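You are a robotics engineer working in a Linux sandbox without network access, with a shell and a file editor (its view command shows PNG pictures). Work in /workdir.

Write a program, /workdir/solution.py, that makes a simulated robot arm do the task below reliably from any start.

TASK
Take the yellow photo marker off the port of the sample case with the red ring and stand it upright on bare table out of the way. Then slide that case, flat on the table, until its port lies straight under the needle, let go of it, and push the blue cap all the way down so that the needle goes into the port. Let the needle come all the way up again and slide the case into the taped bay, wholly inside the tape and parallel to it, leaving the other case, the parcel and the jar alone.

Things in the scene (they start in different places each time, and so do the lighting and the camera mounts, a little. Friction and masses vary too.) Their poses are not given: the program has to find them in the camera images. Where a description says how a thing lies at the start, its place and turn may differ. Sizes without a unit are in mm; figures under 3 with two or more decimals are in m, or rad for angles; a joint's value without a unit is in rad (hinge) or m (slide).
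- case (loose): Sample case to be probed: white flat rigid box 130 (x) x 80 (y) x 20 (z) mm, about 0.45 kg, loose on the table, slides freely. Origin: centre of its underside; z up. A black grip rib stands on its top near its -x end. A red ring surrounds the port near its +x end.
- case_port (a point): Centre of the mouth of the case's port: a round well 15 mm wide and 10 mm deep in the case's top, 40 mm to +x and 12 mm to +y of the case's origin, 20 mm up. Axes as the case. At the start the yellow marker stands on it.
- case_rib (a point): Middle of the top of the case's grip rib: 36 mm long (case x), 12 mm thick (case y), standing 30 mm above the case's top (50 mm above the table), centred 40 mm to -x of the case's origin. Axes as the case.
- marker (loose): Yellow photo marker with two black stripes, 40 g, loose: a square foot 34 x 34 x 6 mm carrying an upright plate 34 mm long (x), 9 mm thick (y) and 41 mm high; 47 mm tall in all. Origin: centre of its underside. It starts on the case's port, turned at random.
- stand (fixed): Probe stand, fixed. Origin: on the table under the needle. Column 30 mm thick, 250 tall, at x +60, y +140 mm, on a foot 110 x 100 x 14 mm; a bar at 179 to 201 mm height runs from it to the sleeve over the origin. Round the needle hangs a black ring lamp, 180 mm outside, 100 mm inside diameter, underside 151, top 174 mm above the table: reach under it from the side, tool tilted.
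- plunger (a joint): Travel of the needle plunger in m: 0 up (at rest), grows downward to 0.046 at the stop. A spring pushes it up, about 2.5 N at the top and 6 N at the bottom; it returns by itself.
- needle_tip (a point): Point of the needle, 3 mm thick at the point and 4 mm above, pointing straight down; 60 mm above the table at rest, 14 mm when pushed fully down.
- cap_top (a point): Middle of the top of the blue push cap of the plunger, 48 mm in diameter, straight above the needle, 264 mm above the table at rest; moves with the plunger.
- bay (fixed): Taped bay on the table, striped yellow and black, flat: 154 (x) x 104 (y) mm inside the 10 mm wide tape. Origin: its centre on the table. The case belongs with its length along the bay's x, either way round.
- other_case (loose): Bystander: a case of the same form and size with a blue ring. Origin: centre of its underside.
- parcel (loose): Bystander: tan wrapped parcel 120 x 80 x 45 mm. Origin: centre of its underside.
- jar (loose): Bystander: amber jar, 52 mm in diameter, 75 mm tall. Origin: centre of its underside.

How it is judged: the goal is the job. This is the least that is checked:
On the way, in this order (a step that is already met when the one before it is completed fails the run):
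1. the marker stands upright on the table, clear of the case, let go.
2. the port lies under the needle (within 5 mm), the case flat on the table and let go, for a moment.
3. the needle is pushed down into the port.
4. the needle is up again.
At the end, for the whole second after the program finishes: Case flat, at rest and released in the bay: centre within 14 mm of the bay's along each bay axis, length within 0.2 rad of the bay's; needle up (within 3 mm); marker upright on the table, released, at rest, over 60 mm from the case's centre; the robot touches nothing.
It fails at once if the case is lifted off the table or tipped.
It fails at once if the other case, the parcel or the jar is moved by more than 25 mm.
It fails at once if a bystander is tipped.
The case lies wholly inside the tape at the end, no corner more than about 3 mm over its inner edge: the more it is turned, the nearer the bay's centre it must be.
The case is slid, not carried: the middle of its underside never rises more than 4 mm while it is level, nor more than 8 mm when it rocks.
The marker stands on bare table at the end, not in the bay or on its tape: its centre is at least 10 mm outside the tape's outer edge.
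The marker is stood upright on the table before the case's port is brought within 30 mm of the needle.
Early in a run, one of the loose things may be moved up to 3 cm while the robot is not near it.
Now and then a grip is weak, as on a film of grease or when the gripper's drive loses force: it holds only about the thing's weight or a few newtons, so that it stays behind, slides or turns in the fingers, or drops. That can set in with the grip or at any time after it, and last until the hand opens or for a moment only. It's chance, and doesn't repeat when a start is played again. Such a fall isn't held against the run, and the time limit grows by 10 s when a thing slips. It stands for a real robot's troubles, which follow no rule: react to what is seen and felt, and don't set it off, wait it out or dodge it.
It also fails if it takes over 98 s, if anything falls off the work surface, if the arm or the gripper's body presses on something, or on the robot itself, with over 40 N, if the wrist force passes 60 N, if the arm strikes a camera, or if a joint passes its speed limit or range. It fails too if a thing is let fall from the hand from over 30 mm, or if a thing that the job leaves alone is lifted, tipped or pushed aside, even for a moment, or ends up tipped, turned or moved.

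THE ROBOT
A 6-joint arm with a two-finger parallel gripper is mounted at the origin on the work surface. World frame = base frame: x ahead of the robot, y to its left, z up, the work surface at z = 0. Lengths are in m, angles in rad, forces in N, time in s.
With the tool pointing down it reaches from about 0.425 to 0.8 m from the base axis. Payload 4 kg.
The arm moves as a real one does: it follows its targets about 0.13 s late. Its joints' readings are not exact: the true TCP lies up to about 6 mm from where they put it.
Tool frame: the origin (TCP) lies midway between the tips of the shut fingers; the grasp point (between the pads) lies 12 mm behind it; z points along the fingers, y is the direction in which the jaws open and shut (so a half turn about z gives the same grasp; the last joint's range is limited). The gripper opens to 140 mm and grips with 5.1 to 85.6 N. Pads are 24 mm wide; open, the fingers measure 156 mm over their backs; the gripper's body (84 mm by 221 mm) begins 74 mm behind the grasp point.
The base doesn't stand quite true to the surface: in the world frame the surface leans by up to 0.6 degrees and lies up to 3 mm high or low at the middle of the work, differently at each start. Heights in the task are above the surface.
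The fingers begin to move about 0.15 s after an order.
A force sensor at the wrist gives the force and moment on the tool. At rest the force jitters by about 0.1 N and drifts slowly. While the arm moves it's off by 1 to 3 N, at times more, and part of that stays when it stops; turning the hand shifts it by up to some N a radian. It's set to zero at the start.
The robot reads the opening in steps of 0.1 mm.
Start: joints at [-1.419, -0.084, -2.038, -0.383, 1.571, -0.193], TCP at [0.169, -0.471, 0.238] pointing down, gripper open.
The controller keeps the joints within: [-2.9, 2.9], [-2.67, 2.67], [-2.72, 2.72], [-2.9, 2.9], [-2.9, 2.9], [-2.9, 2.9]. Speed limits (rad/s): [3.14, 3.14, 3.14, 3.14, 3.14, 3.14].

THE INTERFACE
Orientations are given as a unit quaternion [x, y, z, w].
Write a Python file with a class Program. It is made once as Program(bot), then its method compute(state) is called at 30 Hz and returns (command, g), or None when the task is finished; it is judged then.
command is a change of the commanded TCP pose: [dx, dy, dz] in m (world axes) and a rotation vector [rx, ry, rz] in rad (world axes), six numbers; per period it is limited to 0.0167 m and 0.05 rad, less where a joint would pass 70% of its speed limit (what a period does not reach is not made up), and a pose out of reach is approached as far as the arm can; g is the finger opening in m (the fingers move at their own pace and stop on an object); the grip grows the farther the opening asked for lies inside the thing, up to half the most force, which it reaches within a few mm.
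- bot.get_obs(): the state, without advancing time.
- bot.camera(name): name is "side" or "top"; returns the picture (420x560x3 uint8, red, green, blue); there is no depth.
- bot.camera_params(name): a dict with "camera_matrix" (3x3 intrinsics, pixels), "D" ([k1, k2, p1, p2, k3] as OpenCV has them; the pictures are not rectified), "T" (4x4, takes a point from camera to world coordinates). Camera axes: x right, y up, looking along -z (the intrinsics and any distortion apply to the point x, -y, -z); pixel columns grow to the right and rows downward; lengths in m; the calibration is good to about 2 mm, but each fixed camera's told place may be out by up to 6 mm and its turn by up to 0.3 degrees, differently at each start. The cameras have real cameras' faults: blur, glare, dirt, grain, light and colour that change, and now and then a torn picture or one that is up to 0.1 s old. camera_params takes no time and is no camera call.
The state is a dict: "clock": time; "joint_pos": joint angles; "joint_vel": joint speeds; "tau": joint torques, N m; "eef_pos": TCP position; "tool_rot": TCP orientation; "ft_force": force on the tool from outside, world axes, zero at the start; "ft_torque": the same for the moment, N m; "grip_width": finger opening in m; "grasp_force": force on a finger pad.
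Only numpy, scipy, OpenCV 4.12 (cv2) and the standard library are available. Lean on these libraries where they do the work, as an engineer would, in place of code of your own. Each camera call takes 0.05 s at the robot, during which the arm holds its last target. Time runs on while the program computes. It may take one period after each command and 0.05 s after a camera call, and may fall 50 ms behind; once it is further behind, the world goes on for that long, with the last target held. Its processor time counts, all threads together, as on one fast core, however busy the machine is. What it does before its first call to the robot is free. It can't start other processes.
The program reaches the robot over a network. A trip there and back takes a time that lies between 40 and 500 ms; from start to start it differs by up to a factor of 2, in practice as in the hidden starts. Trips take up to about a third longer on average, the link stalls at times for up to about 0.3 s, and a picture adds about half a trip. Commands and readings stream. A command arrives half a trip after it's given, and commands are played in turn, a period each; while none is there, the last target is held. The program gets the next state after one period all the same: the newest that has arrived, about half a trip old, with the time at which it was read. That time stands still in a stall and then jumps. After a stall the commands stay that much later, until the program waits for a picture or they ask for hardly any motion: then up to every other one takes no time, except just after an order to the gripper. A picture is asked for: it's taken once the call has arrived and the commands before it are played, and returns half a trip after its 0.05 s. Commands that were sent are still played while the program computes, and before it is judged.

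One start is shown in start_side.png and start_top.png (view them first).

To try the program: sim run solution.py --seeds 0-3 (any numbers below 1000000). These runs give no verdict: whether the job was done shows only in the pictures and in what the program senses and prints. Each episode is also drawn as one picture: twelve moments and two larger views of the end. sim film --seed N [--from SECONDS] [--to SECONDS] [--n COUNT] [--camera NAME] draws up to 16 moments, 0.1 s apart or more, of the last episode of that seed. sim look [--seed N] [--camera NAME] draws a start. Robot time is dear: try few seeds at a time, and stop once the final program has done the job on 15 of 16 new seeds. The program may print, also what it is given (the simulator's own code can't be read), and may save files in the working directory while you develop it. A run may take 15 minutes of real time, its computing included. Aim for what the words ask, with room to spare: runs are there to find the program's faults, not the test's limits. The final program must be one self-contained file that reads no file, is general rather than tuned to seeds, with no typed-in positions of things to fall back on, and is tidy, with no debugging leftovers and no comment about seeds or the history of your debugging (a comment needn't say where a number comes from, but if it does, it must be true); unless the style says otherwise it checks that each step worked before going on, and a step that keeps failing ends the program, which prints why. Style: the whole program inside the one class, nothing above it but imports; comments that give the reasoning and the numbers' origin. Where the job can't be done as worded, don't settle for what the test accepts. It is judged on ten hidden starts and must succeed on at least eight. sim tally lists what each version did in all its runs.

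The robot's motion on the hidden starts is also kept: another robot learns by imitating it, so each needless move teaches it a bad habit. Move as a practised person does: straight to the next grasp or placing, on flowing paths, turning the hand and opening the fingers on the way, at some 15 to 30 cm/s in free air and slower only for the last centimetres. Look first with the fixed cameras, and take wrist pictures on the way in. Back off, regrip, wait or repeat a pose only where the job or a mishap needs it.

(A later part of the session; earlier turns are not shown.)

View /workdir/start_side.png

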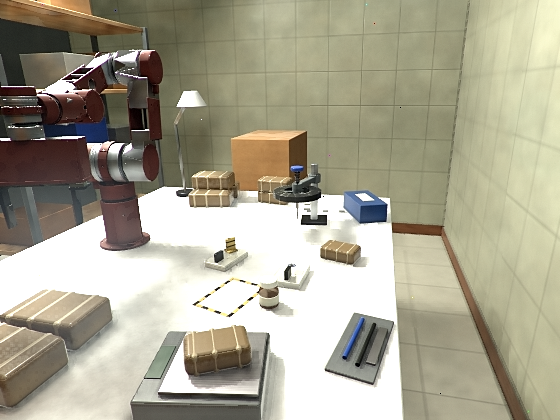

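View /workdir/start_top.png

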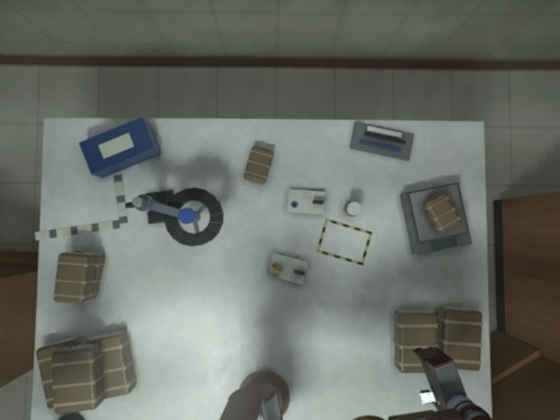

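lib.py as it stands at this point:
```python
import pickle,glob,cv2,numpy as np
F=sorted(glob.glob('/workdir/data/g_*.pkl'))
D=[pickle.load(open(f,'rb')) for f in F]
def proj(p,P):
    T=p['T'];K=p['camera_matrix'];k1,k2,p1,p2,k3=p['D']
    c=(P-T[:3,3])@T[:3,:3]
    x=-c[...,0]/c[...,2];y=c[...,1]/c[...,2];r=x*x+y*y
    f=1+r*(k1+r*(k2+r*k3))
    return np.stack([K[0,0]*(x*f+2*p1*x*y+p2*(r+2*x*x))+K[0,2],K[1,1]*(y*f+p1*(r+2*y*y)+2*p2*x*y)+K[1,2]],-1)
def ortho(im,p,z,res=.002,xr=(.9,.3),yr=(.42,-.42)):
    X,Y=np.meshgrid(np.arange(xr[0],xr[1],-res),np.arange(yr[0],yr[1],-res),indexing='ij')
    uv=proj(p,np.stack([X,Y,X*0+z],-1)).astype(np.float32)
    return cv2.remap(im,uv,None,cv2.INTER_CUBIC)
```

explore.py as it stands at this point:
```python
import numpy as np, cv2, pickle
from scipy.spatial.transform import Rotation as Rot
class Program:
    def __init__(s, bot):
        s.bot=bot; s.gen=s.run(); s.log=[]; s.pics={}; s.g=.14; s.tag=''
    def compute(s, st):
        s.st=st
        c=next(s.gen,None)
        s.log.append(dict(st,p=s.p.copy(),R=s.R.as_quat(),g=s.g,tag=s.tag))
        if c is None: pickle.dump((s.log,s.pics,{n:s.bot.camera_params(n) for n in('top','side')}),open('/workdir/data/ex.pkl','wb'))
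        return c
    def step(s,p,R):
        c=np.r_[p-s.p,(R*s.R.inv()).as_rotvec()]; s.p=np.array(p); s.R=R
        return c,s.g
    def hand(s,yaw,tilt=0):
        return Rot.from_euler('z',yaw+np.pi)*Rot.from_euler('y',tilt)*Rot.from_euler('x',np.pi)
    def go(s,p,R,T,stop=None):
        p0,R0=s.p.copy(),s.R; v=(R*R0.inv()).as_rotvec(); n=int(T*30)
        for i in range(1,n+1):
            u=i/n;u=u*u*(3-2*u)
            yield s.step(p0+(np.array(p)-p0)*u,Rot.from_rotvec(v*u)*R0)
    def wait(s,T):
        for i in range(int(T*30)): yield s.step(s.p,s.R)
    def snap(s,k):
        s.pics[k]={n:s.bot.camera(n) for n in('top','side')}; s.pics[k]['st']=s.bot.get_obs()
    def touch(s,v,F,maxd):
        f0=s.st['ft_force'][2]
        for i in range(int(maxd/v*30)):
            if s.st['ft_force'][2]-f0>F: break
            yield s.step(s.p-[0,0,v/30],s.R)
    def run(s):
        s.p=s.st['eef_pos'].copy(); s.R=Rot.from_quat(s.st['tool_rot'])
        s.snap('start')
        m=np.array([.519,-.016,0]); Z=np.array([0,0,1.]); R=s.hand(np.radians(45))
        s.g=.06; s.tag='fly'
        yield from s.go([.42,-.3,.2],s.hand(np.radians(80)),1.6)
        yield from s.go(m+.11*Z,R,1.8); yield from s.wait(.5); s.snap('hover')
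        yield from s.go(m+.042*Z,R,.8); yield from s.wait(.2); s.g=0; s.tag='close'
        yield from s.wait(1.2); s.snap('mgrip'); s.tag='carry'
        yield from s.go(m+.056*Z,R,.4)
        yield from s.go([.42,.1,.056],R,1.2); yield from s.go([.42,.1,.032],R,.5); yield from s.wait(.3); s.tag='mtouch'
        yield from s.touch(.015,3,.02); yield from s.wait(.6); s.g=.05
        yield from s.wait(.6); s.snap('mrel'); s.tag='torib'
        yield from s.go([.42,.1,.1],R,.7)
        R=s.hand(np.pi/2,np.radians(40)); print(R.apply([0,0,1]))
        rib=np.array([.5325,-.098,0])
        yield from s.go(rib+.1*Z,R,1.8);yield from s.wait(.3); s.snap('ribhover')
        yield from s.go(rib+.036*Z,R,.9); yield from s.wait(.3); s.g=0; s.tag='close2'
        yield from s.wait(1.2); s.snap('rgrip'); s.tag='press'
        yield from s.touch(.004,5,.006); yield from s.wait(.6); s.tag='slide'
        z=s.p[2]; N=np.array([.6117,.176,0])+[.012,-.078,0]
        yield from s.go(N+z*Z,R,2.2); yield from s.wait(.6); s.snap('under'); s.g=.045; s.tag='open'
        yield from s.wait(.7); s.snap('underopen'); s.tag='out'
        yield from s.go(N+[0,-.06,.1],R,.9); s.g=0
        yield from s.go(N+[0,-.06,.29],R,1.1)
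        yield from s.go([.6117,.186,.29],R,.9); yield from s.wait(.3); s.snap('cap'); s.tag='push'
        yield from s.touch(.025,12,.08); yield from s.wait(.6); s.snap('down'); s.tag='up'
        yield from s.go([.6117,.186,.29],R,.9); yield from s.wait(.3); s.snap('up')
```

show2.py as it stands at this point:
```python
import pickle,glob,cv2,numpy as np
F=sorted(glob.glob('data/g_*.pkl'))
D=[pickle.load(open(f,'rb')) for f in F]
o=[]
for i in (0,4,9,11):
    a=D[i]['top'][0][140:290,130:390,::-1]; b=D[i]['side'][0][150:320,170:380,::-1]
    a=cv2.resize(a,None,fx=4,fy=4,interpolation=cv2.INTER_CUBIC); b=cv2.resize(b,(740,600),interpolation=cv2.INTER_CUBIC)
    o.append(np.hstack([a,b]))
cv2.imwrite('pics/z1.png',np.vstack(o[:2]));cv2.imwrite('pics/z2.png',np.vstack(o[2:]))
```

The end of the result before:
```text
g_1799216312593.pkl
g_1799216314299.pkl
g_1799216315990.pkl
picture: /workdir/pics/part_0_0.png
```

```bash
cd /workdir; python3 - <<'E'
s=open('explore.py').read()
s=s.replace("yield from s.touch(.025,12,.08);","s.save(); yield from s.touch(.03,12,.055); yield from s.wait(.3); s.save(); yield from s.touch(.005,5,.03);")
s=s.replace("    def step(","    def save(s): pickle.dump((s.log,s.pics,{n:s.bot.camera_params(n) for n in('top','side')}),open('/workdir/data/ex.pkl','wb'))\n    def step(")
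open('explore.py','w').write(s)
E
sim run explore.py --seeds 0
cat > plot.py <<'E'
import pickle,numpy as np,cv2,sys
def plot(series,t,fn,W=1800,h=200,tags=None):
    im=np.full((h*len(series),W,3),255,np.uint8); cols=[(0,0,220),(0,150,0),(220,0,0),(0,150,200),(200,0,200),(0,0,0)]
    x=((t-t[0])/(t[-1]-t[0])*(W-60)+50)
    for i,(n,v) in enumerate(series):
        v=np.array(v,float).reshape(len(t),-1); lo,hi=v.min(),v.max()+1e-9
        f=lambda a:(i+1)*h-8-(a-lo)/(hi-lo)*(h-24)
        for a in np.linspace(lo,hi,5): cv2.line(im,(50,int(f(a))),(W,int(f(a))),(225,225,225)); cv2.putText(im,'%.3g'%a,(0,int(f(a))+4),0,.4,(0,0,0))
        for k in range(v.shape[1]): cv2.polylines(im,[np.c_[x,f(v[:,k])].astype(np.int32)],False,cols[k])
        cv2.putText(im,n,(60,i*h+14),0,.5,(0,0,0))
    for s in range(int(t[0])+1,int(t[-1])+1): cv2.putText(im,str(s),(int(np.interp(s,t,x)),len(im)-1),0,.4,(0,0,0))
    if tags is not None:
        for j in range(1,len(t)):
            if tags[j]!=tags[j-1]: cv2.line(im,(int(x[j]),0),(int(x[j]),len(im)),(200,200,200)); cv2.putText(im,tags[j],(int(x[j]),30),0,.4,(0,0,0))
    cv2.imwrite(fn,im)
if __name__=='__main__':
    L,P,C=pickle.load(open('data/ex.pkl','rb')); A=lambda k:np.array([l[k] for l in L])
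    plot([('pos',A('eef_pos')),('read-cmd mm',np.clip((A('eef_pos')-A('p'))*1e3,-10,10)),('F',A('ft_force')),('M',A('ft_torque')),('w',np.c_[A('grip_width'),A('g')]),('gf',A('grasp_force')),('q',A('joint_pos'))],A('clock'),'pics/p.png',tags=A('tag'))
E
python3 plot.py
```

View /workdir/pics/p.png

```text
seed 0: ran (36.22 s)
  peaks (forces smoothed over 0.04 s; joint_speed as a share of its limit): {'wrist_N': 26.4, 'joint_speed': 0.41}
  printed:
    [ 5.55111512e-17  6.42787610e-01 -7.66044443e-01]
seed 0 drawn, picture: /workdir/pics/film_14_0.png
1 run
```

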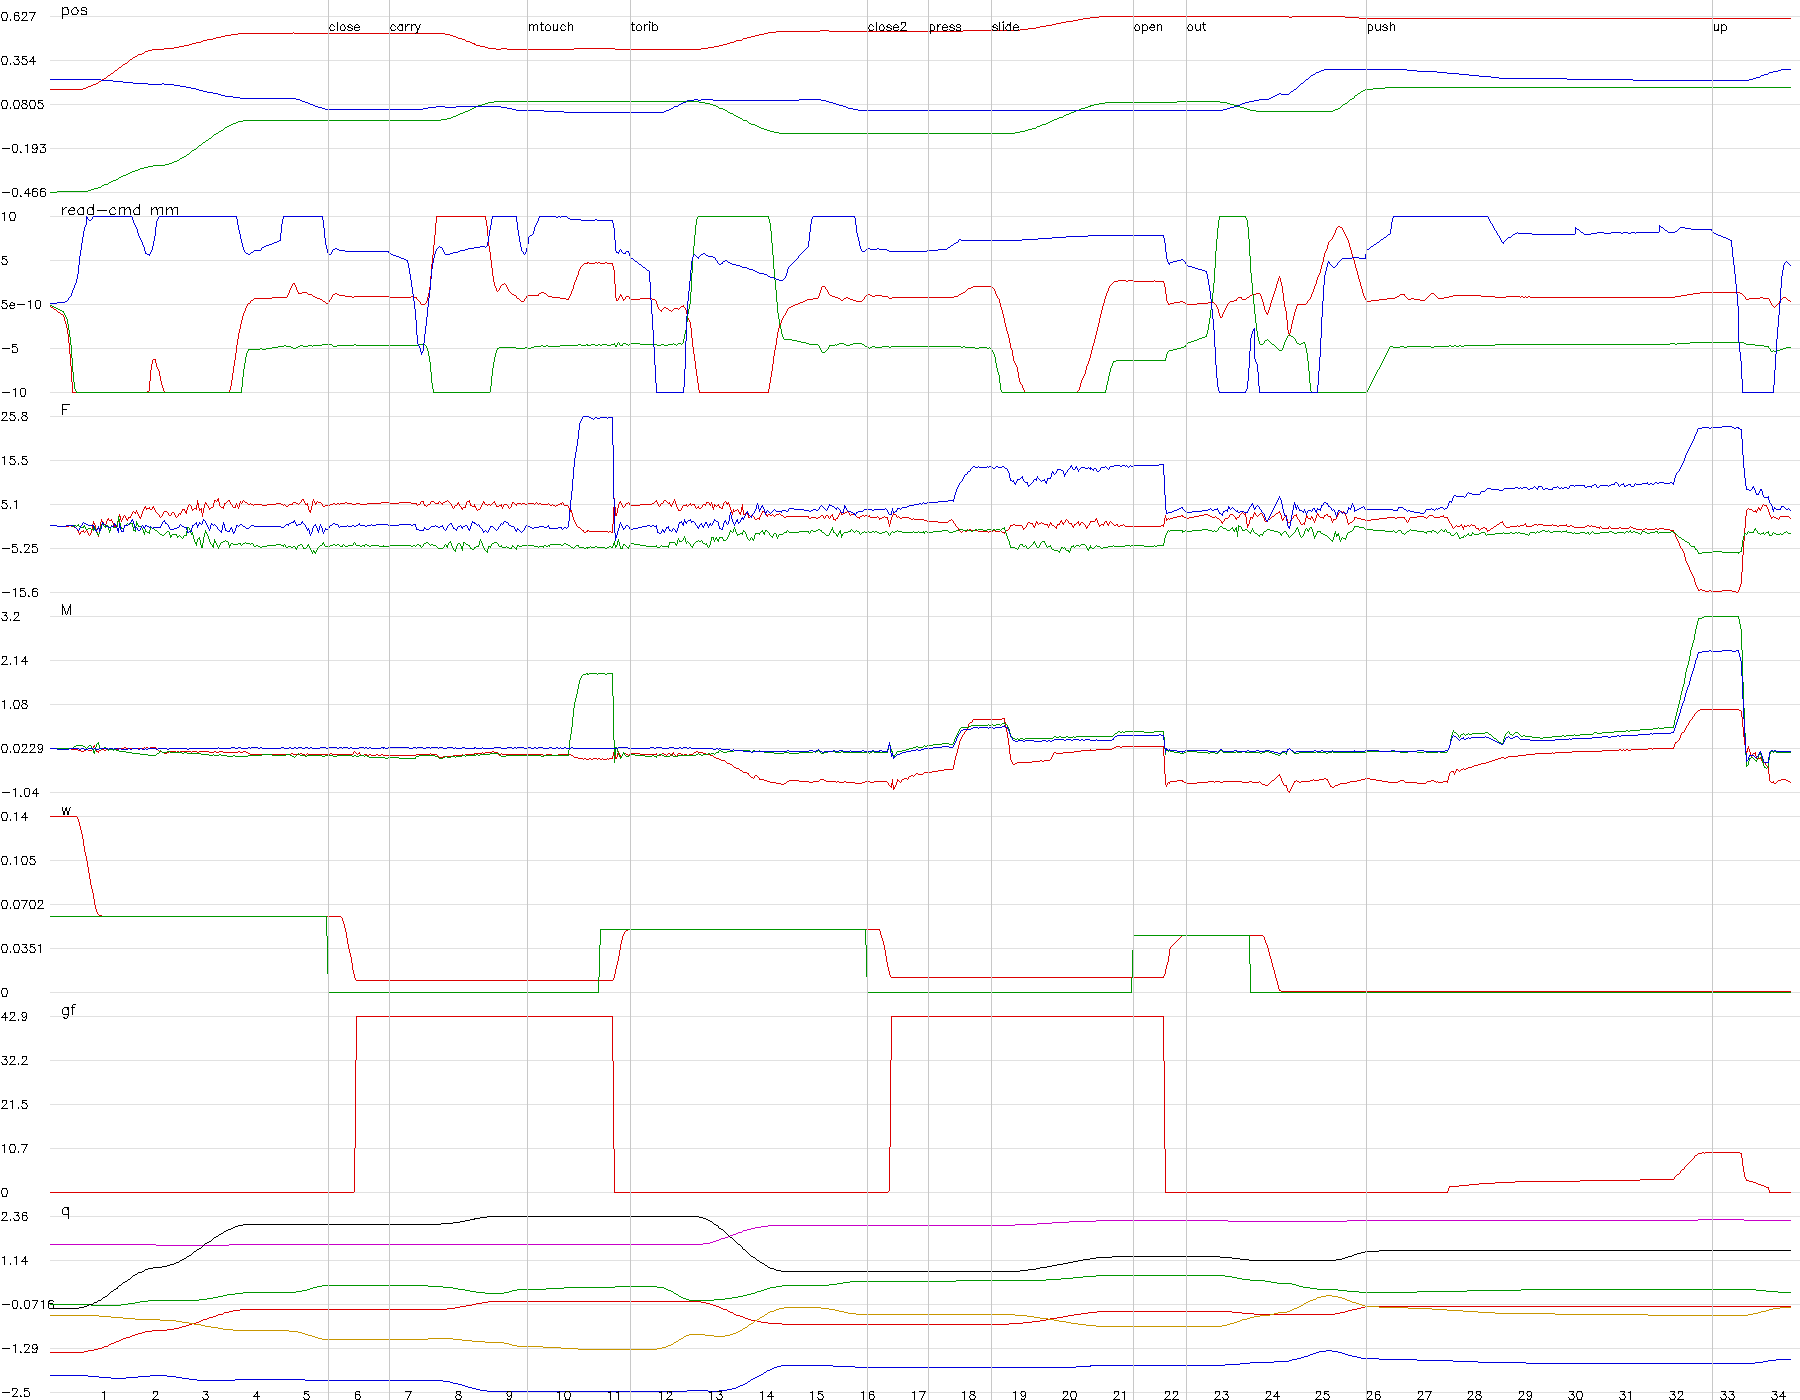

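```bash
cd /workdir; cat > s4.py <<'E'
import pickle,cv2,numpy as np
L,P,C=pickle.load(open('data/ex.pkl','rb'))
o=[]
for k in ['hover','mgrip','mrel','ribhover','rgrip','under','cap','down']:
    a=P[k]['top'][150:300,150:350,::-1]; b=P[k]['side'][150:300,180:360,::-1]
    a=cv2.resize(a,None,fx=2.5,fy=2.5,interpolation=cv2.INTER_CUBIC); b=cv2.resize(b,None,fx=2.5,fy=2.5,interpolation=cv2.INTER_CUBIC)
    cv2.putText(a,k,(5,15),0,.6,(0,255,255)); o.append(np.hstack([a,b]))
cv2.imwrite('pics/z1.png',np.vstack([np.hstack(o[i:i+2]) for i in range(0,8,2)]))
a=cv2.resize(P['under']['top'][180:250,170:260,::-1],None,fx=10,fy=10,interpolation=cv2.INTER_CUBIC)
b=cv2.resize(P['cap']['side'][180:250,255:345,::-1],None,fx=10,fy=10,interpolation=cv2.INTER_CUBIC)
c=cv2.resize(P['rgrip']['top'][205:275,245:335,::-1],None,fx=10,fy=10,interpolation=cv2.INTER_CUBIC)
d=cv2.resize(P['hover']['side'][205:275,215:305,::-1],None,fx=10,fy=10,interpolation=cv2.INTER_CUBIC)
cv2.imwrite('pics/z2.png',np.vstack([np.hstack([a,b]),np.hstack([c,d])]))
from scipy.spatial.transform import Rotation as Rot
from scipy.optimize import least_squares
A=lambda k:np.array([l[k] for l in L]); q=A('joint_pos');p=A('eef_pos');R=Rot.from_quat(A('tool_rot'))
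t=A('clock')
for i in list(range(0,20,2))+[150,300,420,700]: print(round(t[i],3),L[i]['tag'],((p[i]-L[i]['p'])*1e3).round(1),((R[i]*Rot.from_quat(L[i]['R']).inv()).as_rotvec()*1e3).round(1),q[i].round(3))
# planar model
z=R.apply([0,0,1])
for s2 in(1,-1):
 for s3 in (1,-1):
  for s4 in (1,-1):
    a=s2*q[:,1];b=a+s3*q[:,2];c=b+s4*q[:,3]
    if s2<0: continue
    r=p[:,0]*np.cos(q[:,0])+p[:,1]*np.sin(q[:,0]);l=-p[:,0]*np.sin(q[:,0])+p[:,1]*np.cos(q[:,0])
    zr=z[:,0]*np.cos(q[:,0])+z[:,1]*np.sin(q[:,0]);zl=-z[:,0]*np.sin(q[:,0])+z[:,1]*np.cos(q[:,0]);O=0*a
    M=np.r_[np.c_[np.sin(a),np.sin(b),np.sin(c),zr,O,O,np.cos(c),np.cos(b)],np.c_[np.cos(a),np.cos(b),np.cos(c),z[:,2],O+1,O,-np.sin(c),-np.sin(b)],np.c_[O,O,O,zl,O,O+1,O,O]]
    x,*_=np.linalg.lstsq(M,np.r_[r,p[:,2],l],rcond=None);print(s3,s4,x.round(4),np.abs(M@x-np.r_[r,p[:,2],l]).max())
E
python3 s4.py
```

View /workdir/pics/z1.png

View /workdir/pics/z2.png

```text
0.0 fly [-0.3 -0.2  0. ] [ 0.  -0.   0.7] [-1.418 -0.084 -2.047 -0.379  1.571 -0.193]
0.342 fly [-2.9 -1.8  0.4] [0.1 0.  5.7] [-1.418 -0.084 -2.047 -0.379  1.571 -0.192]
0.425 fly [-7.6 -5.   1. ] [ 0.4 -0.1 15.6] [-1.418 -0.084 -2.047 -0.379  1.571 -0.192]
0.492 fly [-14.5  -9.5   1.9] [ 0.7  0.1 28.8] [-1.418 -0.084 -2.047 -0.379  1.571 -0.191]
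0.558 fly [-21.7 -15.    3.7] [-0.9 -0.  41.9] [-1.415 -0.085 -2.048 -0.38   1.571 -0.183]
0.617 fly [-28.8 -21.3   6.6] [-5.1 -0.6 56.3] [-1.408 -0.088 -2.048 -0.383  1.571 -0.169]
0.692 fly [-33.9 -25.8   8.6] [-7.9 -0.9 67.9] [-1.394 -0.093 -2.054 -0.387  1.571 -0.142]
0.717 fly [-44.3 -32.6   9.9] [-7.1 -0.9 90.1] [-1.388 -0.094 -2.057 -0.388  1.571 -0.131]
0.825 fly [-44.9 -32.7   9.7] [-6.3 -0.1 90.6] [-1.357 -0.102 -2.071 -0.394  1.57  -0.072]
0.883 fly [-51.1 -36.9  10.5] [ -5.6  -0.6 107.8] [-1.337 -0.107 -2.078 -0.397  1.571 -0.039]
5.608 close [ 1.1 -4.8  6.2] [-8.  11.2 -0.1] [-0.22   0.452 -2.191 -1.063  1.561  2.137]
10.95 mtouch [ 4.6 -4.7  9.5] [-8.1 -0.6  0.2] [ 0.004  0.395 -2.5   -1.325  1.563  2.36 ]
15.625 torib [ 0.5 -4.5 27. ] [-13.1   3.1   1.9] [-0.625  0.498 -1.798 -0.276  2.107  0.82 ]
26.0 out [  0.6 -16.5   5.2] [-13.4   4.    4.8] [-0.149  0.253 -1.58  -0.134  2.245  1.374]
1 1 [ 0.6936 -0.4916 -0.0206  0.3312 -0.0073  0.0708  0.4293 -0.549 ] 0.30660511208666563
1 -1 [ 1.1749  0.051  -0.4827  0.349  -0.1322  0.0646 -0.3939  0.0549] 0.20139904761613087
-1 1 [0.3155 0.3128 0.2271 0.2605 0.3016 0.0957 0.     0.    ] 8.881784197001252e-16
-1 -1 [ 0.3429  0.6276 -0.0477  0.2529  0.2773  0.0983  0.1996 -0.2359] 0.09152463928558385
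```

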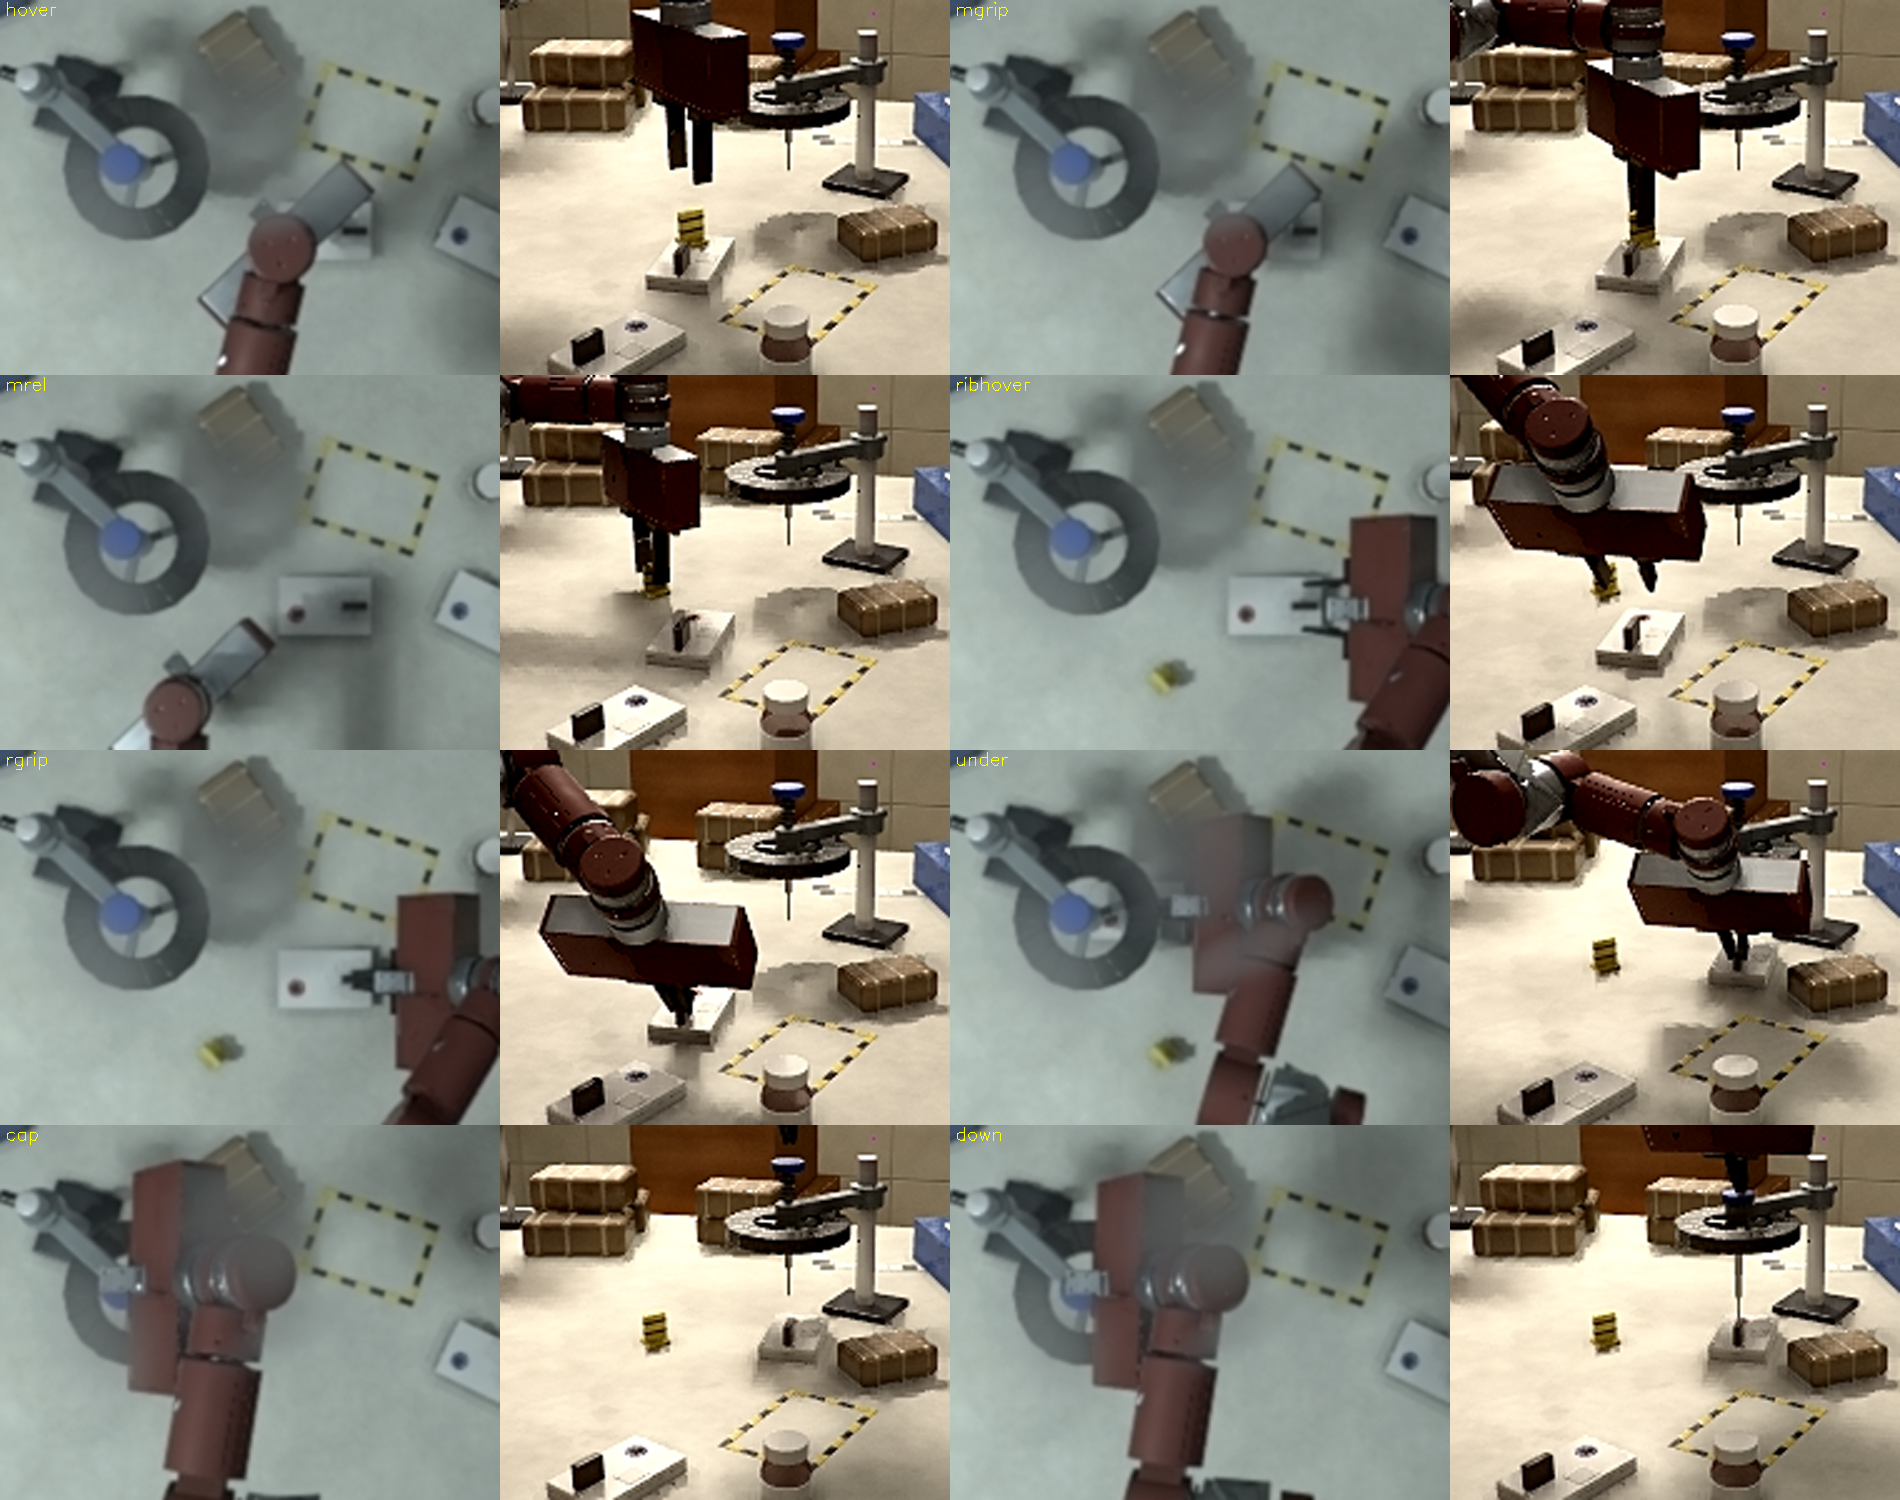

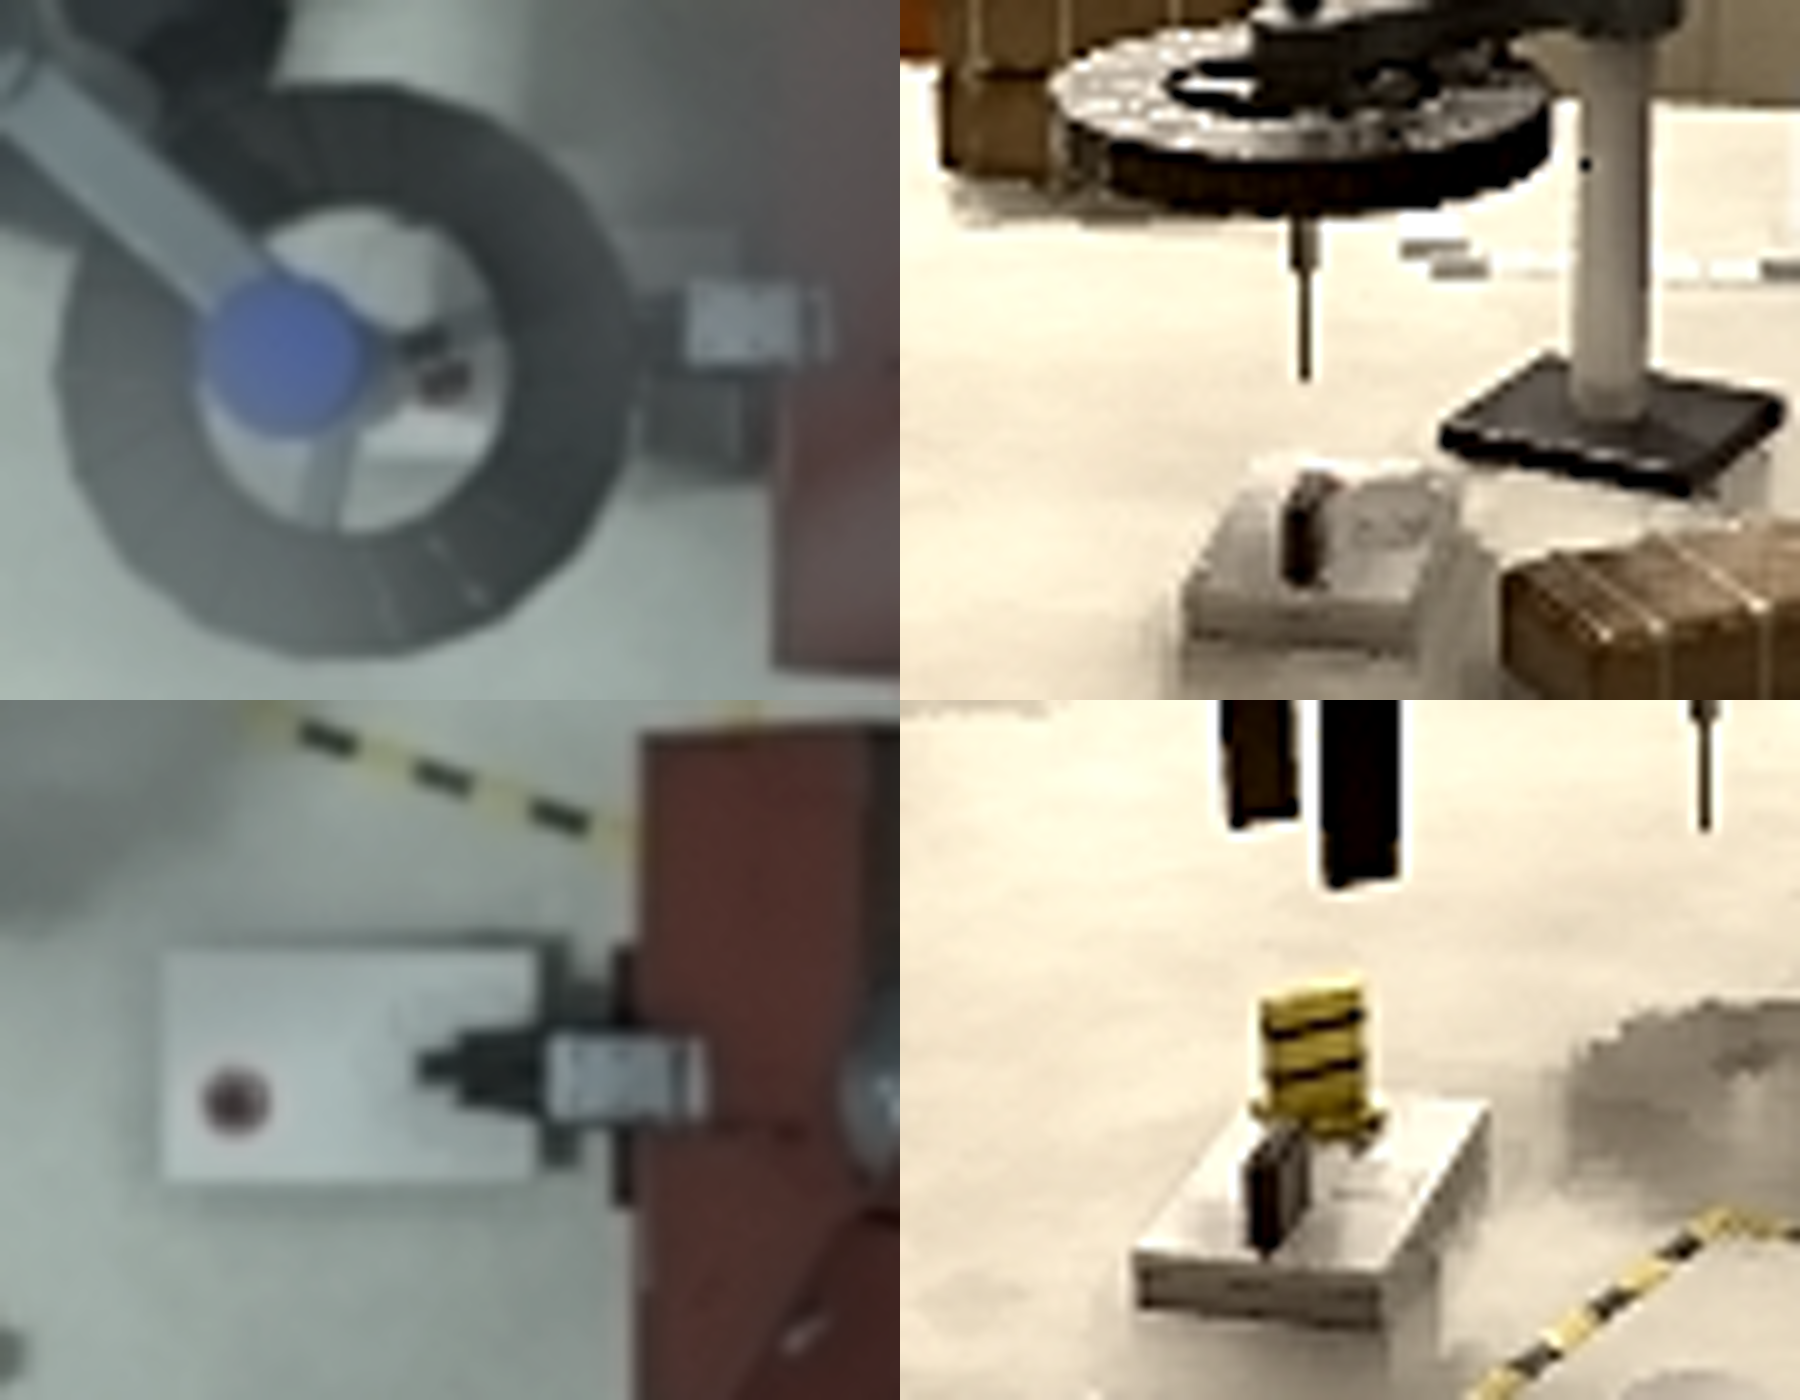

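```bash
cd /workdir; cat > s5.py <<'E'
from lib import *
from scipy.spatial.transform import Rotation as Rot
import itertools
L,P,C=pickle.load(open('data/ex.pkl','rb'))
def box(im,p,pos,R,lo,hi,col,S,o):
    c=np.array(list(itertools.product(*zip(lo,hi))));uv=(proj(p,R.apply(c)+pos)-o+.5)*S-.5
    for i in range(8):
        for b in(1,2,4):
            if not i&b: cv2.line(im,tuple(uv[i].astype(int)),tuple(uv[i|b].astype(int)),col)
O=[]
for k,n in [('hover','top'),('mrel','top'),('rgrip','top'),('hover','side'),('rgrip','side'),('start','side')]:
    st=P[k]['st'];R=Rot.from_quat(st['tool_rot']);pos=st['eef_pos'];S=5 if k!='start' else 3;w=600//S
    o=np.maximum((proj(C[n],pos+R.apply([0,0,-.1]))-w/2).astype(int),0)
    im=P[k][n][o[1]:o[1]+w,o[0]:o[0]+w,::-1]; im=(255*(im/255)**.6).astype(np.uint8)
    im=cv2.resize(im,None,fx=S,fy=S,interpolation=cv2.INTER_CUBIC)
    box(im,C[n],pos,R,(-.042,-.11,-.18),(.042,.11,-.086),(0,255,0),S,o)
    g=st['grip_width']/2
    box(im,C[n],pos,R,(-.012,g,-.086),(.012,g+.008,0),(0,255,255),S,o);box(im,C[n],pos,R,(-.012,-g-.008,-.086),(.012,-g,0),(0,255,255),S,o)
    O.append(cv2.copyMakeBorder(im,0,600-im.shape[0],0,600-im.shape[1],0))
cv2.imwrite('pics/z1.png',np.vstack([np.hstack(O[:3]),np.hstack(O[3:])]))
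A=lambda k:np.array([l[k] for l in L]);t=A('clock');F=A('ft_force');p=A('eef_pos');c=A('p')
for i in range(len(L)):
    if (L[i]['tag']=='push' and i%4==0) or (L[i]['tag']=='mtouch' and i%2==0 and t[i]<11): print(round(t[i],2),L[i]['tag'],round(p[i,2]*1e3,1),round(c[i,2]*1e3,1),F[i].round(1),round(L[i]['grasp_force'],2),L[i]['grip_width'])
E
python3 s5.py
```

View /workdir/pics/z1.png

```text
9.45 mtouch 38.0 31.0 [ 5.2 -4.7 -0.2] 42.78 0.008833
9.55 mtouch 38.1 30.0 [ 5.1 -4.7 -0.6] 42.78 0.008833
9.61 mtouch 38.1 29.0 [ 5.3 -4.9 -0.4] 42.78 0.008833
9.68 mtouch 38.1 28.0 [ 5.3 -4.9 -0.1] 42.78 0.008833
9.75 mtouch 37.5 27.0 [ 5.  -5.2 -0.2] 42.78 0.008833
9.81 mtouch 36.4 26.0 [ 4.9 -4.9 -0.5] 42.78 0.008833
9.87 mtouch 35.3 25.0 [ 4.9 -4.8 -0.7] 42.78 0.008833
9.94 mtouch 34.1 24.0 [ 5.  -4.4 -0.7] 42.78 0.008833
10.02 mtouch 32.9 23.0 [ 4.7 -4.4 -0.7] 42.78 0.008833
10.08 mtouch 31.8 22.0 [ 5.3 -4.3 -0.5] 42.78 0.008833
10.13 mtouch 31.1 21.0 [ 5.4 -4.6 -1. ] 42.78 0.008833
10.21 mtouch 29.9 20.0 [ 4.7 -4.4 -0.6] 42.78 0.008833
10.28 mtouch 29.1 19.5 [ 3.4 -5.   5. ] 42.79 0.008833
10.35 mtouch 29.1 19.5 [ 1.7 -5.4 12.3] 42.82 0.008833
10.41 mtouch 29.1 19.5 [ 0.  -4.7 18. ] 42.86 0.008833
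10.48 mtouch 29.1 19.5 [-0.4 -5.2 23.8] 42.92 0.008833
10.55 mtouch 29.0 19.5 [-1.  -5.  25.7] 42.94 0.008833
10.62 mtouch 29.0 19.5 [-1.4 -5.2 25.8] 42.95 0.008833
10.68 mtouch 29.0 19.5 [-1.3 -5.  25.5] 42.95 0.008833
10.73 mtouch 29.0 19.5 [-1.5 -5.2 25.1] 42.95 0.008833
10.82 mtouch 29.0 19.5 [-1.5 -5.1 25.3] 42.95 0.008833
10.88 mtouch 29.0 19.5 [-1.3 -5.1 25.4] 42.95 0.008833
10.95 mtouch 29.0 19.5 [-1.4 -5.1 25.4] 42.95 0.008833
26.56 push 296.0 286.0 [ 2.  -1.1  3.5] 0.0 0.000484
26.7 push 295.7 282.0 [ 1.9 -1.1  4.2] 0.0 0.000484
26.83 push 290.8 278.0 [ 0.8 -1.4  3.3] 0.0 0.000484
26.92 push 288.1 274.0 [ 2.  -1.1  3.4] 0.0 0.000484
26.92 push 288.1 270.0 [ 2.  -1.1  3.4] 0.0 0.000484
27.22 push 282.9 266.0 [ 1.9 -1.4  3.8] 0.0 0.000484
27.37 push 281.1 262.0 [ 2.  -1.4  3.6] 0.0 0.000484
27.5 push 276.1 258.0 [ 2.2 -0.9  4.2] 0.0 0.000484
27.62 push 272.6 254.0 [ 2.  -1.6  4.4] 0.0 0.000484
27.77 push 269.1 250.0 [-0.4 -2.   7. ] 1.37 0.000484
27.9 push 264.9 246.0 [ 0.2 -2.8  6.8] 1.54 0.000484
28.03 push 260.8 242.0 [ 0.1 -1.9  7.8] 1.7 0.000484
28.16 push 257.0 238.0 [ 0.  -2.1  7.2] 1.85 0.000484
28.3 push 252.7 235.0 [-0.7 -1.7  8.1] 2.02 0.000484
28.42 push 249.2 235.0 [-1.3 -2.2  8.8] 2.16 0.000484
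28.42 push 249.2 235.0 [-1.3 -2.2  8.8] 2.16 0.000484
28.7 push 241.3 234.3 [ 1.1 -1.9  8.4] 2.42 0.000484
28.83 push 241.2 233.7 [-0.4 -1.9  8.6] 2.43 0.000484
28.97 push 241.1 233.0 [-0.2 -1.6  9. ] 2.44 0.000484
29.09 push 240.4 232.3 [ 0.1 -1.7  8.7] 2.47 0.000484
29.22 push 239.7 231.7 [-0.2 -2.2  8.6] 2.5 0.000484
29.37 push 238.9 231.0 [ 0.2 -1.8  9.1] 2.53 0.000484
29.49 push 238.2 230.3 [ 0.2 -1.2  8.9] 2.55 0.000484
29.62 push 237.6 229.7 [ 0.  -1.2  8.5] 2.58 0.000484
29.77 push 236.9 229.0 [ 0.1 -1.4  8.9] 2.61 0.000484
29.9 push 236.2 228.3 [ 0.1 -1.3  8.7] 2.63 0.000484
30.03 push 235.5 227.7 [-0.2 -1.7  9.1] 2.66 0.000484
30.15 push 235.0 227.0 [-0.4 -1.8  9.4] 2.68 0.000484
30.15 push 235.0 226.3 [-0.4 -1.8  9.4] 2.68 0.000484
30.43 push 233.6 225.7 [-0.2 -2.1  9.2] 2.74 0.000484
30.57 push 233.0 225.0 [-0.5 -1.9  9.5] 2.76 0.000484
30.69 push 232.5 224.3 [-0.6 -1.7  9.5] 2.78 0.000484
30.83 push 231.7 223.7 [-0.2 -1.4  9.5] 2.81 0.000484
30.95 push 231.1 223.0 [-0.8 -1.7 10.1] 2.84 0.000484
31.1 push 230.4 222.3 [-0.7 -1.7  9.9] 2.87 0.000484
31.23 push 229.7 221.7 [-0.3 -1.2  9.6] 2.89 0.000484
31.37 push 229.1 221.0 [-0.9 -1.7  9.7] 2.92 0.000484
31.5 push 228.4 220.3 [-0.9 -1.5  9.8] 2.94 0.000484
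31.63 push 227.8 219.7 [-0.9 -1.5  9.8] 2.97 0.000484
31.77 push 227.1 219.0 [-0.9 -1.3  9.8] 3.0 0.000484
31.82 push 226.9 218.3 [-0.6 -1.6 10.1] 3.01 0.000484
32.03 push 225.8 217.7 [-1.1 -1.5 10.1] 3.05 0.000484
32.17 push 225.4 217.0 [-3.4 -2.2 12.5] 4.2 0.000484
32.3 push 225.3 216.7 [-6.6 -3.6 15.4] 5.75 0.000484
32.43 push 225.2 216.7 [-10.7  -4.7  18.8] 7.49 0.000484
32.57 push 225.1 216.7 [-14.7  -5.9  22.4] 9.18 0.000484
32.7 push 225.1 216.7 [-15.2  -6.3  23. ] 9.5 0.000484
32.83 push 225.1 216.7 [-15.5  -6.4  23. ] 9.57 0.000484
```

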